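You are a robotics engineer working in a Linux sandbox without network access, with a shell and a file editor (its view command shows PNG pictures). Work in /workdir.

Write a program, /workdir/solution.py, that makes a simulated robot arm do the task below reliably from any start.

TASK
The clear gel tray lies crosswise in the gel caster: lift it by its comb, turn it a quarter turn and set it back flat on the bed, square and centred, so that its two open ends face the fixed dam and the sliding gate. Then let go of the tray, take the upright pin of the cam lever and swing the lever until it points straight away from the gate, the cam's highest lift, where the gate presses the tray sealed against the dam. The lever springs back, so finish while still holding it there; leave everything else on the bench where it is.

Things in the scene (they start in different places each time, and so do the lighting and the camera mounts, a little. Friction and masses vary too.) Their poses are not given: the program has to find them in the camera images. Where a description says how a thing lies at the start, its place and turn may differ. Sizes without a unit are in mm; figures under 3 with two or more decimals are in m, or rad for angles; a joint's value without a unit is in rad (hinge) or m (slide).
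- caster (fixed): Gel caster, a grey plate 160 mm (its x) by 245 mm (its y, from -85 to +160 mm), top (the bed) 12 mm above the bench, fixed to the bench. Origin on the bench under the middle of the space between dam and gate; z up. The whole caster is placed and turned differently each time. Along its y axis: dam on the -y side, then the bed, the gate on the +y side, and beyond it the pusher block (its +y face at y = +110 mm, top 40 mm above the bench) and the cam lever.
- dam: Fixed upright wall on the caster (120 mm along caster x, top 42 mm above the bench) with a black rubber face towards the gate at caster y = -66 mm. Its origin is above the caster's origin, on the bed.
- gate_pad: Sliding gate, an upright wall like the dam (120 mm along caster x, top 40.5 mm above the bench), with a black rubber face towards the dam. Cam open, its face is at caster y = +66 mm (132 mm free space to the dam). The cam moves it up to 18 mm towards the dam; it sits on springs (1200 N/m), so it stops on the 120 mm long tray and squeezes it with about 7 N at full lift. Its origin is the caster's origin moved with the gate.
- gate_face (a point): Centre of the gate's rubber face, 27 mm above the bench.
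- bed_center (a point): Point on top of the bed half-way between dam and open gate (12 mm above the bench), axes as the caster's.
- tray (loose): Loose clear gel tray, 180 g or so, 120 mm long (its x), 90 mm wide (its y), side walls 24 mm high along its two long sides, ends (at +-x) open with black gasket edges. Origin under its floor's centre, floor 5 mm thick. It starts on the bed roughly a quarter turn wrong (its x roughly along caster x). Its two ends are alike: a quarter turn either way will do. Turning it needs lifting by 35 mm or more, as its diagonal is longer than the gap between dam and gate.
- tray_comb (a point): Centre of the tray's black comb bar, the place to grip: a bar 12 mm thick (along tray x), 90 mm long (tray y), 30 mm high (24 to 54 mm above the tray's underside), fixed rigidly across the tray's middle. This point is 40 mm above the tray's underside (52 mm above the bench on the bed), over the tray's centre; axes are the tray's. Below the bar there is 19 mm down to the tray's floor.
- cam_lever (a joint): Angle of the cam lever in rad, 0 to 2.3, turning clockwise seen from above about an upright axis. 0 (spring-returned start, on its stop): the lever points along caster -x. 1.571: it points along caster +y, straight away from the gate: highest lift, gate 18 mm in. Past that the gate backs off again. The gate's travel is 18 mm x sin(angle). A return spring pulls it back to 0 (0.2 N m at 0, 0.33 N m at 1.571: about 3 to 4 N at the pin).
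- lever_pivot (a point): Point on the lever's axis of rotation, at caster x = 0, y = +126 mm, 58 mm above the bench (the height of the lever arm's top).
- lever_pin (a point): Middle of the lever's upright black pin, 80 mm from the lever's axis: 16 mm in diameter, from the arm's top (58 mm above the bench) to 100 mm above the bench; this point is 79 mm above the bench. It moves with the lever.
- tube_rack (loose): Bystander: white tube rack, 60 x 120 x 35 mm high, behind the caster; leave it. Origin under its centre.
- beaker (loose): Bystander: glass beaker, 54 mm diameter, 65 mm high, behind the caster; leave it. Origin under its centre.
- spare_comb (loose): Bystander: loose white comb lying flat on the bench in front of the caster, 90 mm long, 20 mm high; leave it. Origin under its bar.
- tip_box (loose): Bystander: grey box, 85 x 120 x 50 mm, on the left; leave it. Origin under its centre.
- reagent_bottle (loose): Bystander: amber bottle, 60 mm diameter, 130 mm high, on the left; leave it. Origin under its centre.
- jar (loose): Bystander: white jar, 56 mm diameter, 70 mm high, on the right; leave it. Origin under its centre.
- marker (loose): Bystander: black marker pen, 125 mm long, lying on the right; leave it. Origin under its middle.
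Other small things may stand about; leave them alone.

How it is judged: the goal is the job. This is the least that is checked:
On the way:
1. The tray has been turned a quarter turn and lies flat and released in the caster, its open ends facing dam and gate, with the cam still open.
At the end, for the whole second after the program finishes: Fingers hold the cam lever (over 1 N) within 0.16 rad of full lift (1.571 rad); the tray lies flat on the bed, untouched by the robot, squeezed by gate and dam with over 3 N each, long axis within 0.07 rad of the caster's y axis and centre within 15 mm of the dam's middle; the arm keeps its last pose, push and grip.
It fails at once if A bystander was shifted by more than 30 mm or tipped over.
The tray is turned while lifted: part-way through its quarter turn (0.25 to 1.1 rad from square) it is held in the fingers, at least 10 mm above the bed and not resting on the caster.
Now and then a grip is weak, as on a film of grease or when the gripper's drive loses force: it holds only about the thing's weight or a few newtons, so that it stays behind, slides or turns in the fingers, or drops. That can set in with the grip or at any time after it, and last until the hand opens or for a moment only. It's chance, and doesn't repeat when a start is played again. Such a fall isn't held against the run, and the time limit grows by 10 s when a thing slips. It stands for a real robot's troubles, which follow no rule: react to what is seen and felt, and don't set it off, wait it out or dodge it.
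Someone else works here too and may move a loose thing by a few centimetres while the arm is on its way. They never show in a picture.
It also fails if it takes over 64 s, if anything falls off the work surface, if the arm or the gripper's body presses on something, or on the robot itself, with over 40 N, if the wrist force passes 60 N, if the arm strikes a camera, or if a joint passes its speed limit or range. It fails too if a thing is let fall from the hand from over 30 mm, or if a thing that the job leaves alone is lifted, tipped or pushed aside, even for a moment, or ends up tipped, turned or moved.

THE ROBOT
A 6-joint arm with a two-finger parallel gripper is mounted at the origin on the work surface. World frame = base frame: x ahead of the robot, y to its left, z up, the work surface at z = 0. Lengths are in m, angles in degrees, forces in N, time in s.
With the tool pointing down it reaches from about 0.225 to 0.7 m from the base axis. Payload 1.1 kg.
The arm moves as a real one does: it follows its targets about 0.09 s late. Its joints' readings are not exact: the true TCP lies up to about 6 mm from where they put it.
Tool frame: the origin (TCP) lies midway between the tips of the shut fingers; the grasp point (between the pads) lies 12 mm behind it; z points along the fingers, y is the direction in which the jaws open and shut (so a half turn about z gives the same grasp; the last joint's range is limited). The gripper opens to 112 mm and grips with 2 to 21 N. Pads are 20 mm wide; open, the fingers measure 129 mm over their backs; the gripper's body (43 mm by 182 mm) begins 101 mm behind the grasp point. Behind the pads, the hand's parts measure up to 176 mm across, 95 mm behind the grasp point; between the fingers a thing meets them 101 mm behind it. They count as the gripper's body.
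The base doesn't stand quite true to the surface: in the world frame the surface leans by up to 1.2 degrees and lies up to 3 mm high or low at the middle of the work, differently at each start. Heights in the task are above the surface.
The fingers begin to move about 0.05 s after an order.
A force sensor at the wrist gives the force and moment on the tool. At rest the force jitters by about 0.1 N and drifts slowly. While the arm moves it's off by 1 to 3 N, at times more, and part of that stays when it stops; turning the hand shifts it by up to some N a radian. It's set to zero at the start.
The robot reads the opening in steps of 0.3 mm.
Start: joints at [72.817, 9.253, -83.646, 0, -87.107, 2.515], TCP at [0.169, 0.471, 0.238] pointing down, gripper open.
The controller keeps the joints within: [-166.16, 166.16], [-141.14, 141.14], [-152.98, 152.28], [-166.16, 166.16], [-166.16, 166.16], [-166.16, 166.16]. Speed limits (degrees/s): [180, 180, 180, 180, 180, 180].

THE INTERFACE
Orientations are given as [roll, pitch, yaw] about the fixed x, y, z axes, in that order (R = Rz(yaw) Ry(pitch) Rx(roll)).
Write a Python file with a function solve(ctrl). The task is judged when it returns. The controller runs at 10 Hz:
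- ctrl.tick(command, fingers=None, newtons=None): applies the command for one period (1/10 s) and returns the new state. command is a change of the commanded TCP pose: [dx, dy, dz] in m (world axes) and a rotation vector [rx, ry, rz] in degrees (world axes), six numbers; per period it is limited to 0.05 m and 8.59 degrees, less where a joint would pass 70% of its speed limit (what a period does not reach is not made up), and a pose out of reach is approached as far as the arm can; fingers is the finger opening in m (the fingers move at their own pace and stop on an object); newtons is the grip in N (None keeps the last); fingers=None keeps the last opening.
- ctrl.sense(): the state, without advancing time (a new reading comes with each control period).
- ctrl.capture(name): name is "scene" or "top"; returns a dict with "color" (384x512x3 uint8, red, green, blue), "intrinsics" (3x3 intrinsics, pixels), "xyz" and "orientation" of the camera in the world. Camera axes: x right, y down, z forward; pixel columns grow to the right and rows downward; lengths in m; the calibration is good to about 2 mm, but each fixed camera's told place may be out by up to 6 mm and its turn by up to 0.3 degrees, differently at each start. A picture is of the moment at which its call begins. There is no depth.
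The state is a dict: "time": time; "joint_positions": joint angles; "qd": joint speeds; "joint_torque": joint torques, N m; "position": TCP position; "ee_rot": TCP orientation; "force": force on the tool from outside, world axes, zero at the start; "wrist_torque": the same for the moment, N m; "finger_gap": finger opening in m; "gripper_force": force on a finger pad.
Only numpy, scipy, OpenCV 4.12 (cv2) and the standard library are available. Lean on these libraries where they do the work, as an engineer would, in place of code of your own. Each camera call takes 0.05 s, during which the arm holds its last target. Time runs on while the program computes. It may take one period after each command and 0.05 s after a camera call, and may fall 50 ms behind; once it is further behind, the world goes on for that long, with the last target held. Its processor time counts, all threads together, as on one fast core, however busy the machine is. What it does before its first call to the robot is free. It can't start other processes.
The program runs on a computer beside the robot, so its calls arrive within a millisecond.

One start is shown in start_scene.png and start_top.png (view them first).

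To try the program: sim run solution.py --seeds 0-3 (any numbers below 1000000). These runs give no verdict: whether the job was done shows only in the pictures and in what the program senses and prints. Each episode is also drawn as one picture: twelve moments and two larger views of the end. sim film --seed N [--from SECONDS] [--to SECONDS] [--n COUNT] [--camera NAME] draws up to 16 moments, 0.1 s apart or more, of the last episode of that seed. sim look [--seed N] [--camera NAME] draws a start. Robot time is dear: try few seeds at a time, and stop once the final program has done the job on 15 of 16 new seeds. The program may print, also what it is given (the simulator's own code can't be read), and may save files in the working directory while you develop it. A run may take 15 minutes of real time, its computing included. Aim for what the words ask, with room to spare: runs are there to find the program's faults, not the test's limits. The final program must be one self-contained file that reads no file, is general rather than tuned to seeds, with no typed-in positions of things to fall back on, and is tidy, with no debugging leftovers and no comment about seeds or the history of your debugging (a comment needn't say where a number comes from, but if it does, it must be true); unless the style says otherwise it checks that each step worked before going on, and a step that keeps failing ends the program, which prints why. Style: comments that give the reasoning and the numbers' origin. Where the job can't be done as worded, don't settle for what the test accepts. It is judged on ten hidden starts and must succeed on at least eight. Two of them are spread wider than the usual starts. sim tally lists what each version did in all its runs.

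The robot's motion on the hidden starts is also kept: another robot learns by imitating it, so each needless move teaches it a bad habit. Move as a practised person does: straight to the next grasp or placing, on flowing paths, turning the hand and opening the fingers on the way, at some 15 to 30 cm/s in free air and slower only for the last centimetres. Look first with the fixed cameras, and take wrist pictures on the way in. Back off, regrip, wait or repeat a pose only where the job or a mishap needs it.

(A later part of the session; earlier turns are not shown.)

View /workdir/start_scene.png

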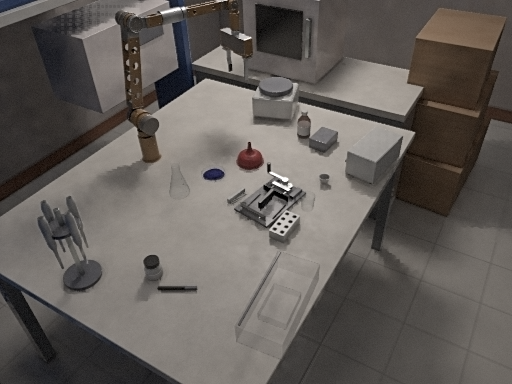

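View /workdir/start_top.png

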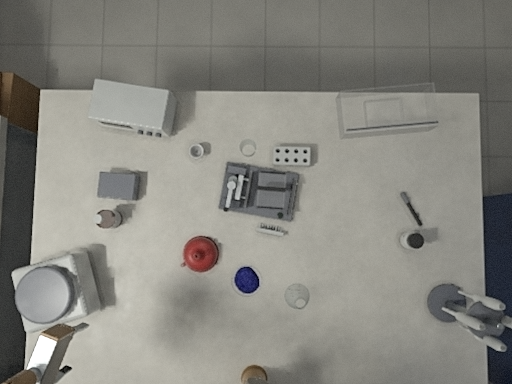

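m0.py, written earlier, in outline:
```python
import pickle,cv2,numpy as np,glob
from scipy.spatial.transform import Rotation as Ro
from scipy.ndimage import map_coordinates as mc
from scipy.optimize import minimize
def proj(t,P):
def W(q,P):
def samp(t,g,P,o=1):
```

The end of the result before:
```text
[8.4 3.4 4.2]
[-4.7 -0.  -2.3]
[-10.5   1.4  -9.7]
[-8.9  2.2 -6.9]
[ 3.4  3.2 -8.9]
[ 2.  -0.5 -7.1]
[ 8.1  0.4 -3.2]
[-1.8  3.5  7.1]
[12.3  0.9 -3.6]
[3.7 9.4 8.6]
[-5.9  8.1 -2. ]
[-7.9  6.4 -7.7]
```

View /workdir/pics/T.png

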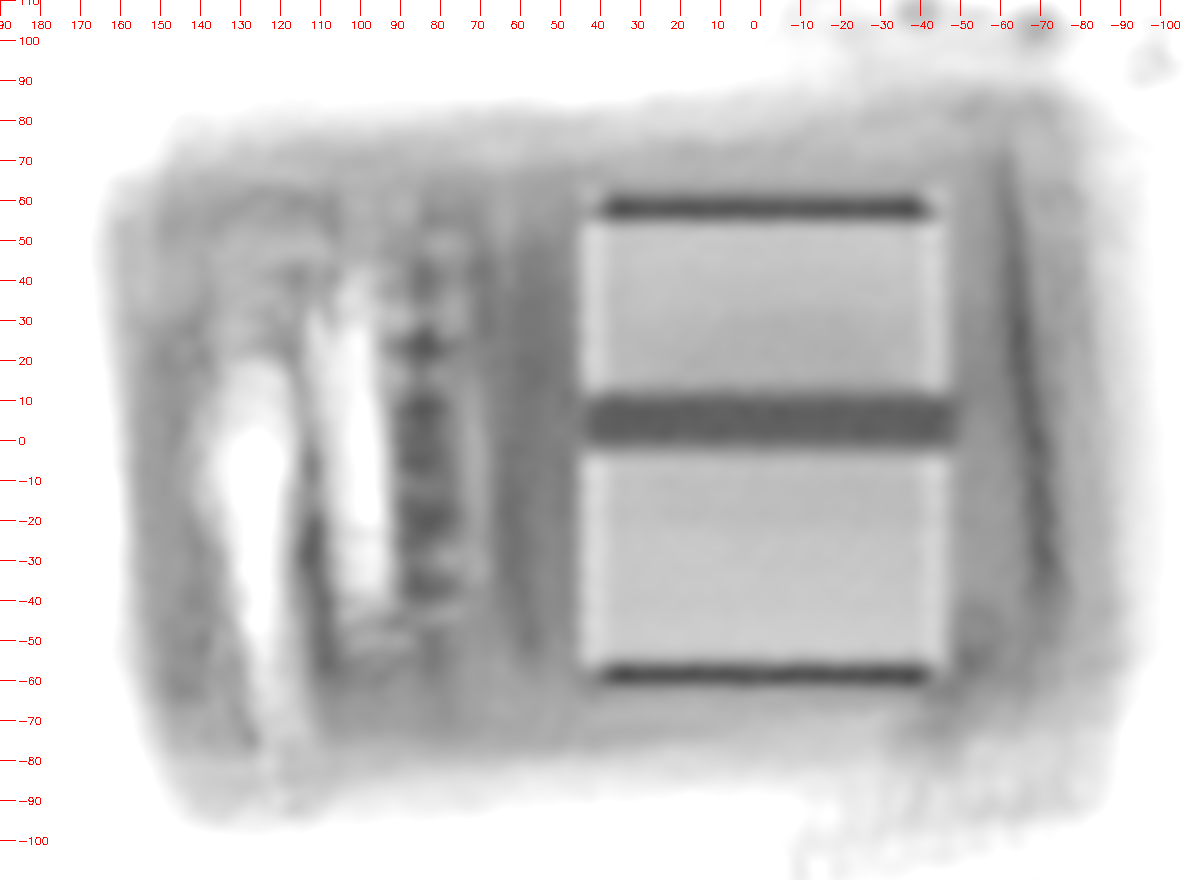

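```bash
cd /workdir; mkdir -p logs; cat > probe.py <<'E'
import numpy as np, pickle, glob
from scipy.spatial.transform import Rotation as Ro
def down(y): return Ro.from_euler('xyz',[np.pi,0,y])
Q=np.load('/workdir/Q0.npy');QT=np.load('/workdir/QT.npy')
G=[pickle.load(open(f,'rb'))[0]['top']['xyz'] for f in sorted(glob.glob('/workdir/d/g*.pkl'))]
def solve(ctrl):
    log=[];pics=[]
    k=int(np.argmin([np.linalg.norm(g-ctrl.capture('top')['xyz']) if 0 else 0 for g in G]))
    e=ctrl.capture('top')['xyz'];k=int(np.argmin([np.linalg.norm(g-e) for g in G]))
    q=Q[k];t=QT[k];s=ctrl.sense()
    S=dict(p=s['position'].copy(),R=Ro.from_euler('xyz',s['ee_rot'],degrees=True),y=np.radians(s['ee_rot'][2]))
    def step(p,y,f=None,n=None):
        R=down(y);s=ctrl.tick(np.r_[p-S['p'],(R*S['R'].inv()).as_rotvec(degrees=True)],f,n)
        S.update(p=np.array(p),R=R,y=y);log.append((np.r_[p,y],s));return s
    def move(p,y,T,f=None,n=None):
        p0,y0=S['p'],S['y'];N=int(T*10)
        for i in range(1,N+1):
            u=i/N;u=u*u*(3-2*u);step(p0+u*(np.array(p)-p0),y0+u*(y-y0),f,n)
    def snap(name):
        move(S['p'],S['y'],.3);s=ctrl.sense()
        pics.append((name,s,{n:ctrl.capture(n) for n in('top','scene')}))
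        print(name,round(s['time'],1),((s['position']-S['p'])*1e3).round(1),s['ee_rot'].round(1),s['force'].round(1),s['finger_gap'],s['gripper_force'],s['joint_positions'].round(0))
    def W(x,y,z):c,s=np.cos(q[2]),np.sin(q[2]);return np.array([q[0]+c*x-s*y,q[1]+s*x+c*y,z])
    snap('start')
    y=t[2]+np.pi/2
    move([t[0],t[1],.17],y,3.5,.06);snap('high')
    move([t[0],t[1],.09],y,1);snap('above')
    move([t[0],t[1],.04],y,1);snap('down')
    move(S['p'],y,1,0,21);snap('grip')
    move([t[0],t[1],.09],y,1);snap('lift')
    move(W(0,0,.09),q[2],2);snap('turned')
    move(W(0,0,.075),q[2],.5);snap('hover')
    for i in range(36):
        s=step(S['p']-[0,0,.001],q[2])
        if s['force'][2]>5:break
    snap('set')
    move(S['p'],q[2],.6,.05);snap('open')
    move(W(0,0,.125),q[2],1);move(W(-.08,.126,.125),q[2],1.2);snap('overpin')
    move(W(-.08,.126,.074),q[2],1);snap('atpin')
    move(S['p'],q[2],1,0,8);snap('pin')
    for i in range(1,31):
        u=i/30;a=np.pi/2*u*u*(3-2*u);s=step(W(-.08*np.cos(a),.126+.08*np.sin(a),.074),q[2]-a)
        if np.linalg.norm(s['force'])>25:break
    snap('end')
    pickle.dump((log,pics),open('/workdir/logs/probe%d.pkl'%k,'wb'))
E
sim run probe.py --seeds 0
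```

```text
seed 0: ran (28.35 s)
  peaks (forces smoothed over 0.04 s; joint_speed as a share of its limit): {'wrist_N': 11.42, 'joint_speed': 0.4}
  printed:
    start 0.3 [ 1.1 -0.7  0.3] [1.799e+02 1.000e-01 7.040e+01] [-0.1  0.3  0.2] 0.11147499999999999 0.0 [ 73.   9. -84.  -0. -87.   3.]
    high 4.2 [2.1 0.5 1.8] [179.8  -0.   79. ] [ 0.1 -0.4  0.3] 0.060125 0.0 [-11.  24. -74.   0. -82. -90.]
    above 5.7 [ 1.7 -1.8  1.8] [179.8  -0.   78.7] [-0.4  0.1  0.2] 0.060125 0.0 [-11.  27. -81.   0. -72. -90.]
    down 7.0 [ 1.7 -1.9  1.8] [179.8  -0.   78.7] [-0.3  0.   0.1] 0.060125 0.0 [-11.  29. -84.   0. -66. -90.]
    grip 8.4 [ 1.6 -1.8  1.6] [179.8  -0.   78.6] [0.4 0.3 0.2] 0.012025 20.981042683124542 [-11.  29. -84.   0. -66. -90.]
    lift 9.8 [ 1.4 -1.7  1.7] [179.9  -0.   78.7] [-0. -0. -2.] 0.012025 20.974465012550354 [-11.  27. -81.   0. -72. -90.]
    turned 12.2 [ 2.1 -1.3  2.2] [179.9  -0.  -15.5] [ 0.7 -0.3 -2.2] 0.012025 20.974433720111847 [-12.  26. -82.  -0. -72.   4.]
    hover 13.2 [ 1.6 -1.8  1.9] [179.8  -0.  -15.5] [ 0.9 -0.9 -2.1] 0.012025 20.9743532538414 [-12.  27. -83.  -0. -70.   4.]
    set 17.1 [ 2.1 -1.9  3.1] [ 1.798e+02 -1.000e-01 -1.530e+01] [-0.8 -1.   2.7] 0.012025 21.030311286449432 [-12.  28. -85.  -0. -66.   4.]
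    open 18.1 [ 2.2 -1.9  1. ] [ 1.798e+02 -1.000e-01 -1.580e+01] [ 0.6 -0.7 -0.1] 0.05005 0.0 [-12.  29. -85.  -0. -66.   4.]
    overpin 20.8 [ 1.5 -1.5  1.8] [179.8   0.  -15.4] [ 0.8 -0.7 -0. ] 0.05005 0.0 [  3.  15. -91.  -0. -73.  18.]
    atpin 22.1 [ 1.9 -1.7  1.8] [179.8  -0.  -15.4] [ 0.3 -0.5  0. ] 0.05005 0.0 [  3.  18. -95.  -0. -67.  18.]
    pin 23.6 [2.7 1.3 1.7] [-179.9   -0.2  -15.4] [1.1 4.5 0.2] 0.015924999999999998 8.01241546869278 [  3.  18. -95.   0. -67.  18.]
    end 26.9 [-4.2 -1.9  2.1] [ 179.1   -0.5 -105.6] [-5.2  0.8  5.4] 0.015924999999999998 7.934956178069115 [  7.  32. -75.  -0. -74. 113.]
seed 0 drawn, picture: /workdir/pics/film_13_0.png
1 run
```

View /workdir/pics/film_13_0.png

```bash
cd /workdir; cat > show.py <<'E'
from m0 import *
log,pics=pickle.load(open('logs/probe0.pkl','rb'));q=np.load('Q0.npy')[0]
for cam in('top','scene'):
    T=[]
    for n,s,o in pics:
        if n in('grip','open','overpin'):continue
        t=o[cam];u,v=proj(t,W(q,[0,.05,.06])).astype(int).ravel()
        im=cv2.convertScaleAbs(cv2.resize(t['color'][v-50:v+50,u-62:u+62,::-1],None,fx=4,fy=4,interpolation=cv2.INTER_CUBIC),alpha=1.4)
        cv2.putText(im,n,(5,20),0,.7,(0,0,255));T.append(im)
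    T+=[T[0]*0]*3
    cv2.imwrite('pics/%s.png'%cam[0].upper(),np.vstack([np.hstack(T[i:i+4]) for i in (0,4,8)]))
np.set_printoptions(suppress=True,linewidth=200)
for c,s in log[::1]:
    if s['time']<4.2 or 15.5<s['time']<18.2 or s['time']>22:print(round(s['time'],2),(c[:3]*1e3).round(1),((s['position']-c[:3])*1e3).round(1),s['force'].round(1),s['wrist_torque'].round(2),round(s['finger_gap']*1e3,1),round(s['gripper_force'],1))
E
python3 show.py
```

View /workdir/pics/T.png

View /workdir/pics/S.png

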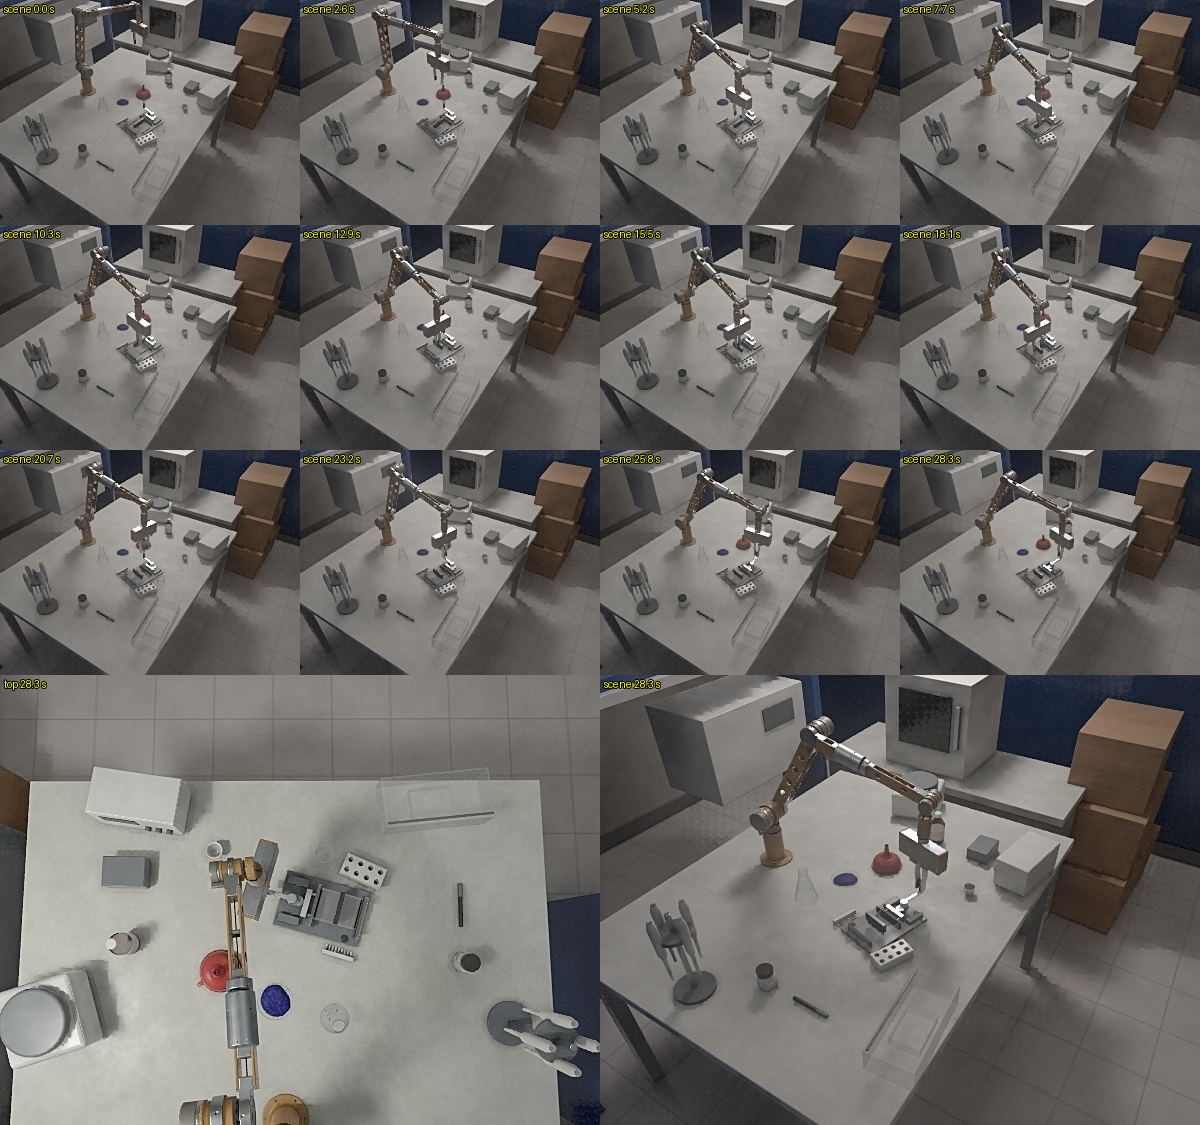

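```text
0.15 [166.8 472.4 236.7] [ 0.2 -0.   0. ] [0.  0.3 0. ] [0.01 0.01 0.  ] 111.5 0.0
0.25 [166.8 472.4 236.7] [ 0.8 -0.4  0.1] [-0.2 -0.1 -0.1] [-0.01  0.01 -0.  ] 111.5 0.0
0.35 [166.8 472.4 236.7] [ 1.1 -0.7  0.3] [-0.1  0.3  0.2] [-0.01  0.01  0.  ] 111.5 0.0
0.55 [167.8 471.  236.5] [0.4 0.4 1.9] [-0.4 -0.  -0.8] [0.   0.02 0.  ] 108.5 0.0
0.65 [170.7 466.7 236.1] [-0.9  3.   3.5] [-0.4  0.9  0.3] [0.   0.02 0.  ] 97.2 0.0
0.75 [175.3 459.8 235.3] [-2.2  4.8  3.7] [-1.3 -0.4  0.6] [ 0.02  0.01 -0.  ] 83.8 0.0
0.85 [181.6 450.4 234.3] [-3.4  6.4  3.5] [ 0.1 -0.8  0.2] [ 0.01  0.   -0.  ] 70.5 0.0
0.95 [189.4 438.7 233. ] [-4.5  7.9  3.3] [-0.8 -0.8 -0.7] [0.01 0.02 0.  ] 61.4 0.0
1.05 [198.6 424.9 231.5] [-5.5  9.4  3.3] [-0.2  0.4  0.2] [ 0.    0.01 -0.  ] 60.1 0.0
1.15 [209.1 409.1 229.8] [-6.4 10.9  3.5] [ 0.6  0.3 -0.1] [0.   0.01 0.01] 60.1 0.0
1.25 [220.9 391.5 227.8] [-7.3 12.3  3.7] [-0.6  0.3  0. ] [0.   0.01 0.  ] 60.1 0.0
1.35 [233.7 372.3 225.7] [-8.2 13.6  3.9] [-0.8  1.3 -1.9] [ 0.    0.01 -0.  ] 60.1 0.0
1.45 [247.5 351.6 223.5] [-8.9 14.8  4.1] [-0.2 -1.3 -0.2] [0.   0.01 0.01] 60.1 0.0
1.55 [262.1 329.7 221.1] [-9.6 15.9  4.3] [-0.3  1.2  0.3] [ 0.01  0.   -0.01] 60.1 0.0
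1.65 [277.5 306.7 218.6] [-10.2  16.8   4.4] [0.3 1.3 1.3] [ 0.02 -0.01  0.  ] 60.1 0.0
1.75 [293.5 282.7 215.9] [-10.7  17.6   4.5] [-0.2  1.4 -0.6] [ 0.01  0.   -0.  ] 60.1 0.0
1.85 [310.  258.  213.2] [-11.1  18.3   4.6] [ 1.  -0.1 -0.8] [ 0.   -0.01  0.01] 60.1 0.0
1.95 [326.9 232.6 210.5] [-11.5  18.7   4.7] [ 1.9  0.1 -0.8] [0.01 0.   0.  ] 60.1 0.0
2.05 [344.1 206.9 207.6] [-11.8  19.    4.8] [1.8 0.4 0.3] [0. 0. 0.] 60.1 0.0
2.15 [361.5 180.8 204.8] [-12.2  19.1   5.7] [-1.2  1.2 -0.6] [0.01 0.01 0.  ] 60.1 0.0
2.25 [378.9 154.7 201.9] [-12.7  18.9   5.3] [1.  0.3 1.3] [ 0.01 -0.03  0.  ] 60.1 0.0
2.35 [396.3 128.7 199.1] [-14.7  18.    4. ] [-0.   0.3 -0.8] [-0.01 -0.   -0.  ] 60.1 0.0
2.45 [413.5 102.9 196.3] [-15.3  17.8   3.9] [-0.5  1.4 -0.6] [ 0.01  0.01 -0.  ] 60.1 0.0
2.55 [430.4  77.6 193.5] [-14.6  17.8   3.9] [-0.4  0.1 -0.1] [ 0. -0.  0.] 60.1 0.0
2.65 [446.9  52.9 190.8] [-13.8  17.6   4. ] [ 0.4 -0.   0.1] [-0.01  0.    0.  ] 60.1 0.0
2.75 [462.9  28.9 188.1] [-13.5  17.    3.9] [ 0.9  1.6 -1.8] [-0.01  0.   -0.  ] 60.1 0.0
2.85 [478.3   5.9 185.6] [-13.1  16.3   3.9] [ 0.5 -1.3  0.9] [-0. -0.  0.] 60.1 0.0
2.95 [493.  -16.1 183.2] [-12.6  15.5   3.9] [0.7 0.2 0.7] [-0.    0.01 -0.  ] 60.1 0.0
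3.05 [506.7 -36.7 181. ] [-12.   14.5   3.8] [-0.4 -1.4  1.3] [-0.01 -0.02  0.  ] 60.1 0.0
3.15 [519.6 -55.9 178.9] [-11.   13.3   3.7] [ 0.4  0.3 -0.6] [-0.01 -0.01 -0.  ] 60.1 0.0
3.25 [531.3 -73.5 176.9] [-10.2  12.    3.5] [ 0.1 -0.5  0.5] [-0. -0. -0.] 60.1 0.0
3.35 [541.8 -89.3 175.2] [-9.2 10.4  3.4] [-0.6 -1.6  0.2] [-0.01 -0.    0.  ] 60.1 0.0
3.45 [ 551.1 -103.1  173.7] [-8.3  8.6  3.3] [-0.6  0.   1.1] [-0.  0. -0.] 60.1 0.0
3.55 [ 558.9 -114.8  172.4] [-7.2  6.5  3. ] [ 0.4 -1.  -1.2] [-0.01  0.02 -0.01] 60.1 0.0
3.65 [ 565.1 -124.2  171.4] [-6.2  3.8  2.8] [-0.9  0.  -0.8] [-0.    0.02 -0.  ] 60.1 0.0
3.75 [ 569.8 -131.1  170.6] [-4.5  0.7  2.7] [-0.3 -0.6 -0.5] [-0.06  0.01 -0.  ] 60.1 0.0
3.85 [ 572.6 -135.4  170.2] [-2.3 -0.2  2.3] [ 0.3 -0.2  0.1] [-0.01  0.01 -0.  ] 60.1 0.0
3.95 [ 573.6 -136.9  170. ] [-0.2 -1.6  1.9] [-0.3  0.3 -0.4] [-0.01  0.01 -0.01] 60.1 0.0
4.05 [ 573.6 -136.9  170. ] [ 1.1 -2.1  1.8] [-0.2  0.2 -0.2] [ 0.01  0.01 -0.01] 60.1 0.0
4.15 [ 573.6 -136.9  170. ] [ 1.6 -1.4  1.8] [-0.3  0.1 -0.1] [ 0.01  0.   -0.  ] 60.1 0.0
15.55 [ 565.2 -140.3   52. ] [ 1.7 -1.7  2.6] [ 0.4 -1.3 -2.6] [-0.02 -0.01 -0.  ] 12.0 21.0
15.65 [ 565.2 -140.3   51. ] [ 1.6 -1.8  2.5] [ 1.2 -1.2 -2.4] [-0.01 -0.03 -0.01] 12.0 21.0
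15.75 [ 565.2 -140.3   50. ] [ 1.7 -1.8  2.5] [ 1.2 -0.8 -2.4] [-0.01 -0.02 -0.01] 12.0 21.0
15.85 [ 565.2 -140.3   49. ] [ 1.7 -1.8  2.6] [ 0.5 -0.5 -2.2] [-0.01 -0.01 -0.01] 12.0 21.0
15.95 [ 565.2 -140.3   48. ] [ 1.7 -1.8  2.6] [ 0.6 -0.2 -2.3] [-0.01 -0.01 -0.01] 12.0 21.0
16.05 [ 565.2 -140.3   47. ] [ 1.7 -1.8  2.6] [ 0.5 -0.9 -2.2] [-0.01 -0.01 -0.01] 12.0 21.0
16.15 [ 565.2 -140.3   46. ] [ 1.7 -1.8  2.6] [ 0.7 -0.7 -2.5] [-0.02 -0.01 -0.01] 12.0 21.0
16.25 [ 565.2 -140.3   45. ] [ 1.7 -1.8  2.5] [ 0.7 -0.9 -2.1] [-0.01 -0.03 -0.  ] 12.0 21.0
16.35 [ 565.2 -140.3   44. ] [ 1.7 -1.8  2.6] [ 0.4 -0.9 -2. ] [-0.01  0.   -0.01] 12.0 21.0
16.45 [ 565.2 -140.3   43. ] [ 1.7 -1.8  2.6] [ 0.2 -0.9 -2.3] [-0.01 -0.02 -0.01] 12.0 21.0
16.55 [ 565.2 -140.3   42. ] [ 1.7 -1.8  2.5] [ 0.5 -0.4 -2.2] [-0.01 -0.02 -0.01] 12.0 21.0
16.65 [ 565.2 -140.3   41. ] [ 1.7 -1.8  2.6] [ 0.5 -0.6 -2.2] [-0.01 -0.02 -0.01] 12.0 21.0
16.75 [ 565.2 -140.3   40. ] [ 1.7 -1.8  2.6] [ 0.3 -0.6 -1.4] [ 0.02  0.02 -0.01] 12.0 21.0
16.85 [ 565.2 -140.3   39. ] [ 2.1 -1.7  3.5] [ 0.4 -0.2  0.3] [0.22 0.1  0.01] 12.0 21.0
16.95 [ 565.2 -140.3   39. ] [ 2.1 -1.8  3.3] [-0.  -0.8  1.3] [0.24 0.25 0.03] 12.0 21.0
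17.05 [ 565.2 -140.3   39. ] [ 2.  -1.9  3.2] [-0.2 -1.   2. ] [0.24 0.32 0.07] 12.0 21.0
17.15 [ 565.2 -140.3   39. ] [ 2.1 -1.9  3.1] [-0.8 -1.   2.7] [0.26 0.37 0.07] 12.0 21.0
17.35 [ 565.2 -140.3   39. ] [ 3.3 -2.3  1.9] [ 0.6 -1.3 -0.8] [-0.05 -0.02 -0.01] 14.9 0.0
17.45 [ 565.2 -140.3   39. ] [ 3.9 -2.4  1.2] [ 0.3 -1.2 -0.2] [-0.04 -0.01 -0.01] 26.3 0.0
17.55 [ 565.2 -140.3   39. ] [ 2.6 -2.   1. ] [ 0.6 -0.5 -0.9] [-0.04 -0.   -0.01] 39.6 0.0
17.65 [ 565.2 -140.3   39. ] [ 2.3 -1.9  1. ] [ 0.4 -0.7 -0.6] [-0.02  0.   -0.01] 48.4 0.0
17.75 [ 565.2 -140.3   39. ] [ 2.2 -1.9  1. ] [ 0.3 -0.5 -0.4] [-0.01 -0.01 -0.  ] 49.7 0.0
17.85 [ 565.2 -140.3   39. ] [ 2.2 -1.9  0.9] [ 0.3 -0.3 -0.6] [-0.01 -0.01 -0.01] 50.0 0.0
17.95 [ 565.2 -140.3   39. ] [ 2.2 -1.9  0.9] [ 0.3 -0.2 -0.2] [-0.02 -0.01 -0.01] 50.0 0.0
18.05 [ 565.2 -140.3   39. ] [ 2.2 -1.9  0.9] [ 0.5 -0.6 -0.1] [-0.01 -0.02 -0.01] 50.0 0.0
18.15 [ 565.2 -140.3   39. ] [ 2.2 -1.9  1. ] [ 0.6 -0.7 -0.1] [-0.02 -0.02 -0.01] 50.0 0.0
22.05 [521.3   2.3  74. ] [ 1.8 -1.7  1.8] [ 0.4 -0.7  0.3] [-0.02 -0.02 -0.  ] 50.0 0.0
22.15 [521.3   2.3  74. ] [ 1.9 -1.7  1.8] [ 0.3 -0.5  0. ] [-0.02 -0.03 -0.01] 50.0 0.0
22.35 [521.3   2.3  74. ] [ 1.9 -1.7  1.8] [ 0.5 -0.3  0. ] [-0.02 -0.01 -0.01] 47.1 0.0
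22.45 [521.3   2.3  74. ] [ 1.9 -1.7  1.8] [ 0.5 -0.6  0.2] [-0.02 -0.02 -0.01] 35.4 0.0
22.55 [521.3   2.3  74. ] [ 1.9 -1.7  1.8] [-0.1 -1.7  0.1] [ 0.24 -0.06 -0.01] 22.4 1.5
22.65 [521.3   2.3  74. ] [2.8 1.3 1.8] [0.1 4.5 1. ] [ 1.17  0.02 -0.02] 15.9 8.0
22.75 [521.3   2.3  74. ] [2.8 1.3 1.7] [0.5 4.1 0.6] [ 1.03  0.01 -0.03] 15.9 8.0
22.85 [521.3   2.3  74. ] [2.8 1.3 1.7] [1.2 4.6 0. ] [ 1.1  -0.12 -0.04] 15.9 8.0
22.95 [521.3   2.3  74. ] [2.8 1.3 1.8] [1.  4.5 0.1] [ 1.09 -0.12 -0.04] 15.9 8.0
23.05 [521.3   2.3  74. ] [2.8 1.3 1.8] [0.9 4.4 0.3] [ 1.07 -0.12 -0.04] 15.9 8.0
23.15 [521.3   2.3  74. ] [2.7 1.3 1.7] [ 1.   4.4 -0. ] [ 1.08 -0.12 -0.04] 15.9 8.0
23.25 [521.3   2.3  74. ] [2.8 1.3 1.8] [1.1 4.4 0. ] [ 1.08 -0.13 -0.05] 15.9 8.0
23.35 [521.3   2.3  74. ] [2.8 1.3 1.7] [1.2 4.5 0. ] [ 1.09 -0.14 -0.04] 15.9 8.0
23.45 [521.3   2.3  74. ] [2.8 1.3 1.7] [1.  4.4 0. ] [ 1.08 -0.13 -0.04] 15.9 8.0
23.55 [521.3   2.3  74. ] [2.7 1.3 1.7] [1.1 4.5 0.2] [ 1.09 -0.13 -0.04] 15.9 8.0
23.75 [521.4   2.7  74. ] [2.6 0.9 1.7] [ 0.8  4.4 -0.2] [ 1.06 -0.15 -0.02] 15.9 8.0
23.85 [521.7   3.9  74. ] [ 2.3 -0.3  1.8] [1.8 4.2 0. ] [ 1.04 -0.25 -0.01] 15.9 8.0
23.95 [522.3   5.7  74. ] [ 1.6 -2.1  1.7] [2.8 3.  1.1] [ 0.87 -0.29  0.06] 15.9 8.0
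24.05 [523.1   8.2  74. ] [ 0.6 -4.6  1.7] [0.9 1.6 1.5] [ 0.48 -0.11  0.09] 15.9 8.0
24.15 [524.3  11.2  74. ] [-0.8 -7.5  1.7] [ 0.5 -1.2  2.8] [-0.01 -0.01  0.12] 15.9 8.0
24.25 [525.8  14.6  74. ] [ -2.2 -11.4   1.6] [ 1.4 -1.1  2.6] [-0.02 -0.    0.12] 15.9 8.0
24.35 [527.6  18.4  74. ] [ -3.6 -14.4   1.6] [-1.  -2.8  4.1] [-0.19  0.28  0.09] 15.9 8.0
24.45 [530.   22.5  74. ] [ -4.7 -14.5   1.6] [-3.3 -3.   4.6] [-0.18  0.53  0.08] 15.9 8.0
24.55 [532.7  26.8  74. ] [ -5.8 -14.1   1.6] [-3.  -2.3  5.7] [-0.16  0.74  0.05] 15.9 8.0
24.65 [536.   31.2  74. ] [ -7.  -14.    1.7] [-5.8 -1.4  6.5] [-0.04  1.04  0.03] 15.9 8.0
24.75 [539.7  35.5  74. ] [ -8.2 -13.5   1.7] [-7.1 -1.9  6.7] [ 0.03  1.26 -0.01] 15.9 8.0
24.85 [543.9  39.7  74. ] [ -8.7 -12.1   1.8] [-5.8 -1.7  6.6] [-0.1   1.24 -0.07] 15.9 8.0
24.95 [548.5  43.7  74. ] [ -9.4 -10.9   1.9] [-6.8 -1.2  7.2] [-0.09  1.34 -0.11] 16.2 8.0
25.05 [553.5  47.4  74. ] [-10.   -9.9   1.9] [-7.1 -0.2  7.5] [ 0.16  1.43 -0.11] 16.2 8.0
25.15 [558.8  50.7  74. ] [-10.4  -8.8   1.9] [-8.3 -0.6  8.2] [ 0.3   1.48 -0.1 ] 15.9 8.0
25.25 [564.4  53.6  74. ] [-10.5  -7.7   1.9] [-6.1 -1.   8.3] [ 0.41  1.44 -0.1 ] 15.9 8.0
25.35 [570.1  56.   74. ] [-10.6  -6.6   1.9] [-9.3  1.   8. ] [ 0.51  1.45 -0.11] 15.9 8.0
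25.45 [575.9  58.   74. ] [-10.5  -5.6   1.9] [-7.7  1.8  7. ] [ 0.57  1.41 -0.11] 15.9 8.0
25.55 [581.7  59.4  74. ] [-10.4  -4.8   2. ] [-6.5  1.5  6.5] [ 0.63  1.4  -0.11] 15.9 8.0
25.65 [587.3  60.4  74. ] [-10.2  -4.    2. ] [-7.1  2.   6.5] [ 0.69  1.33 -0.1 ] 15.9 7.9
25.75 [592.7  61.   74. ] [-9.8 -3.3  2. ] [-7.7  2.9  8.3] [ 0.69  1.28 -0.11] 15.9 8.0
25.85 [597.8  61.2  74. ] [-9.3 -2.7  2. ] [-6.2  1.7  6.9] [ 0.69  1.24 -0.1 ] 15.9 7.9
25.95 [602.5  61.1  74. ] [-8.8 -2.2  2. ] [-5.5  1.5  7. ] [ 0.45  1.14 -0.09] 15.9 7.9
26.05 [606.8  60.8  74. ] [-8.3 -1.8  2.1] [-6.5  0.2  6.3] [ 0.41  1.11 -0.08] 15.9 7.9
26.15 [610.5  60.3  74. ] [-7.8 -1.6  2.1] [-5.1  0.3  5.7] [ 0.42  1.09 -0.08] 15.9 7.9
26.25 [613.6  59.8  74. ] [-7.2 -1.5  2.1] [-5.6  0.7  6.4] [ 0.44  1.05 -0.08] 15.9 7.9
26.35 [616.2  59.2  74. ] [-6.6 -1.4  2.1] [-5.1  0.4  5.8] [ 0.44  1.02 -0.08] 15.9 7.9
26.45 [618.   58.8  74. ] [-5.9 -1.5  2.1] [-5.1  0.8  5.7] [ 0.45  1.   -0.08] 15.9 7.9
26.55 [619.2  58.5  74. ] [-5.2 -1.6  2.2] [-5.1  1.2  5.2] [ 0.46  0.99 -0.08] 15.9 7.9
26.65 [619.6  58.4  74. ] [-4.6 -1.7  2.1] [-5.1  1.3  5.6] [ 0.45  0.98 -0.09] 15.9 7.9
26.75 [619.6  58.4  74. ] [-4.2 -1.8  2.2] [-5.2  0.9  5.4] [ 0.45  0.97 -0.08] 15.9 7.9
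26.85 [619.6  58.4  74. ] [-4.2 -1.9  2.1] [-5.4  1.1  5.6] [ 0.44  0.97 -0.08] 15.9 7.9
26.95 [619.6  58.4  74. ] [-4.2 -1.9  2.1] [-5.2  0.8  5.4] [ 0.45  0.97 -0.09] 15.9 7.9
```

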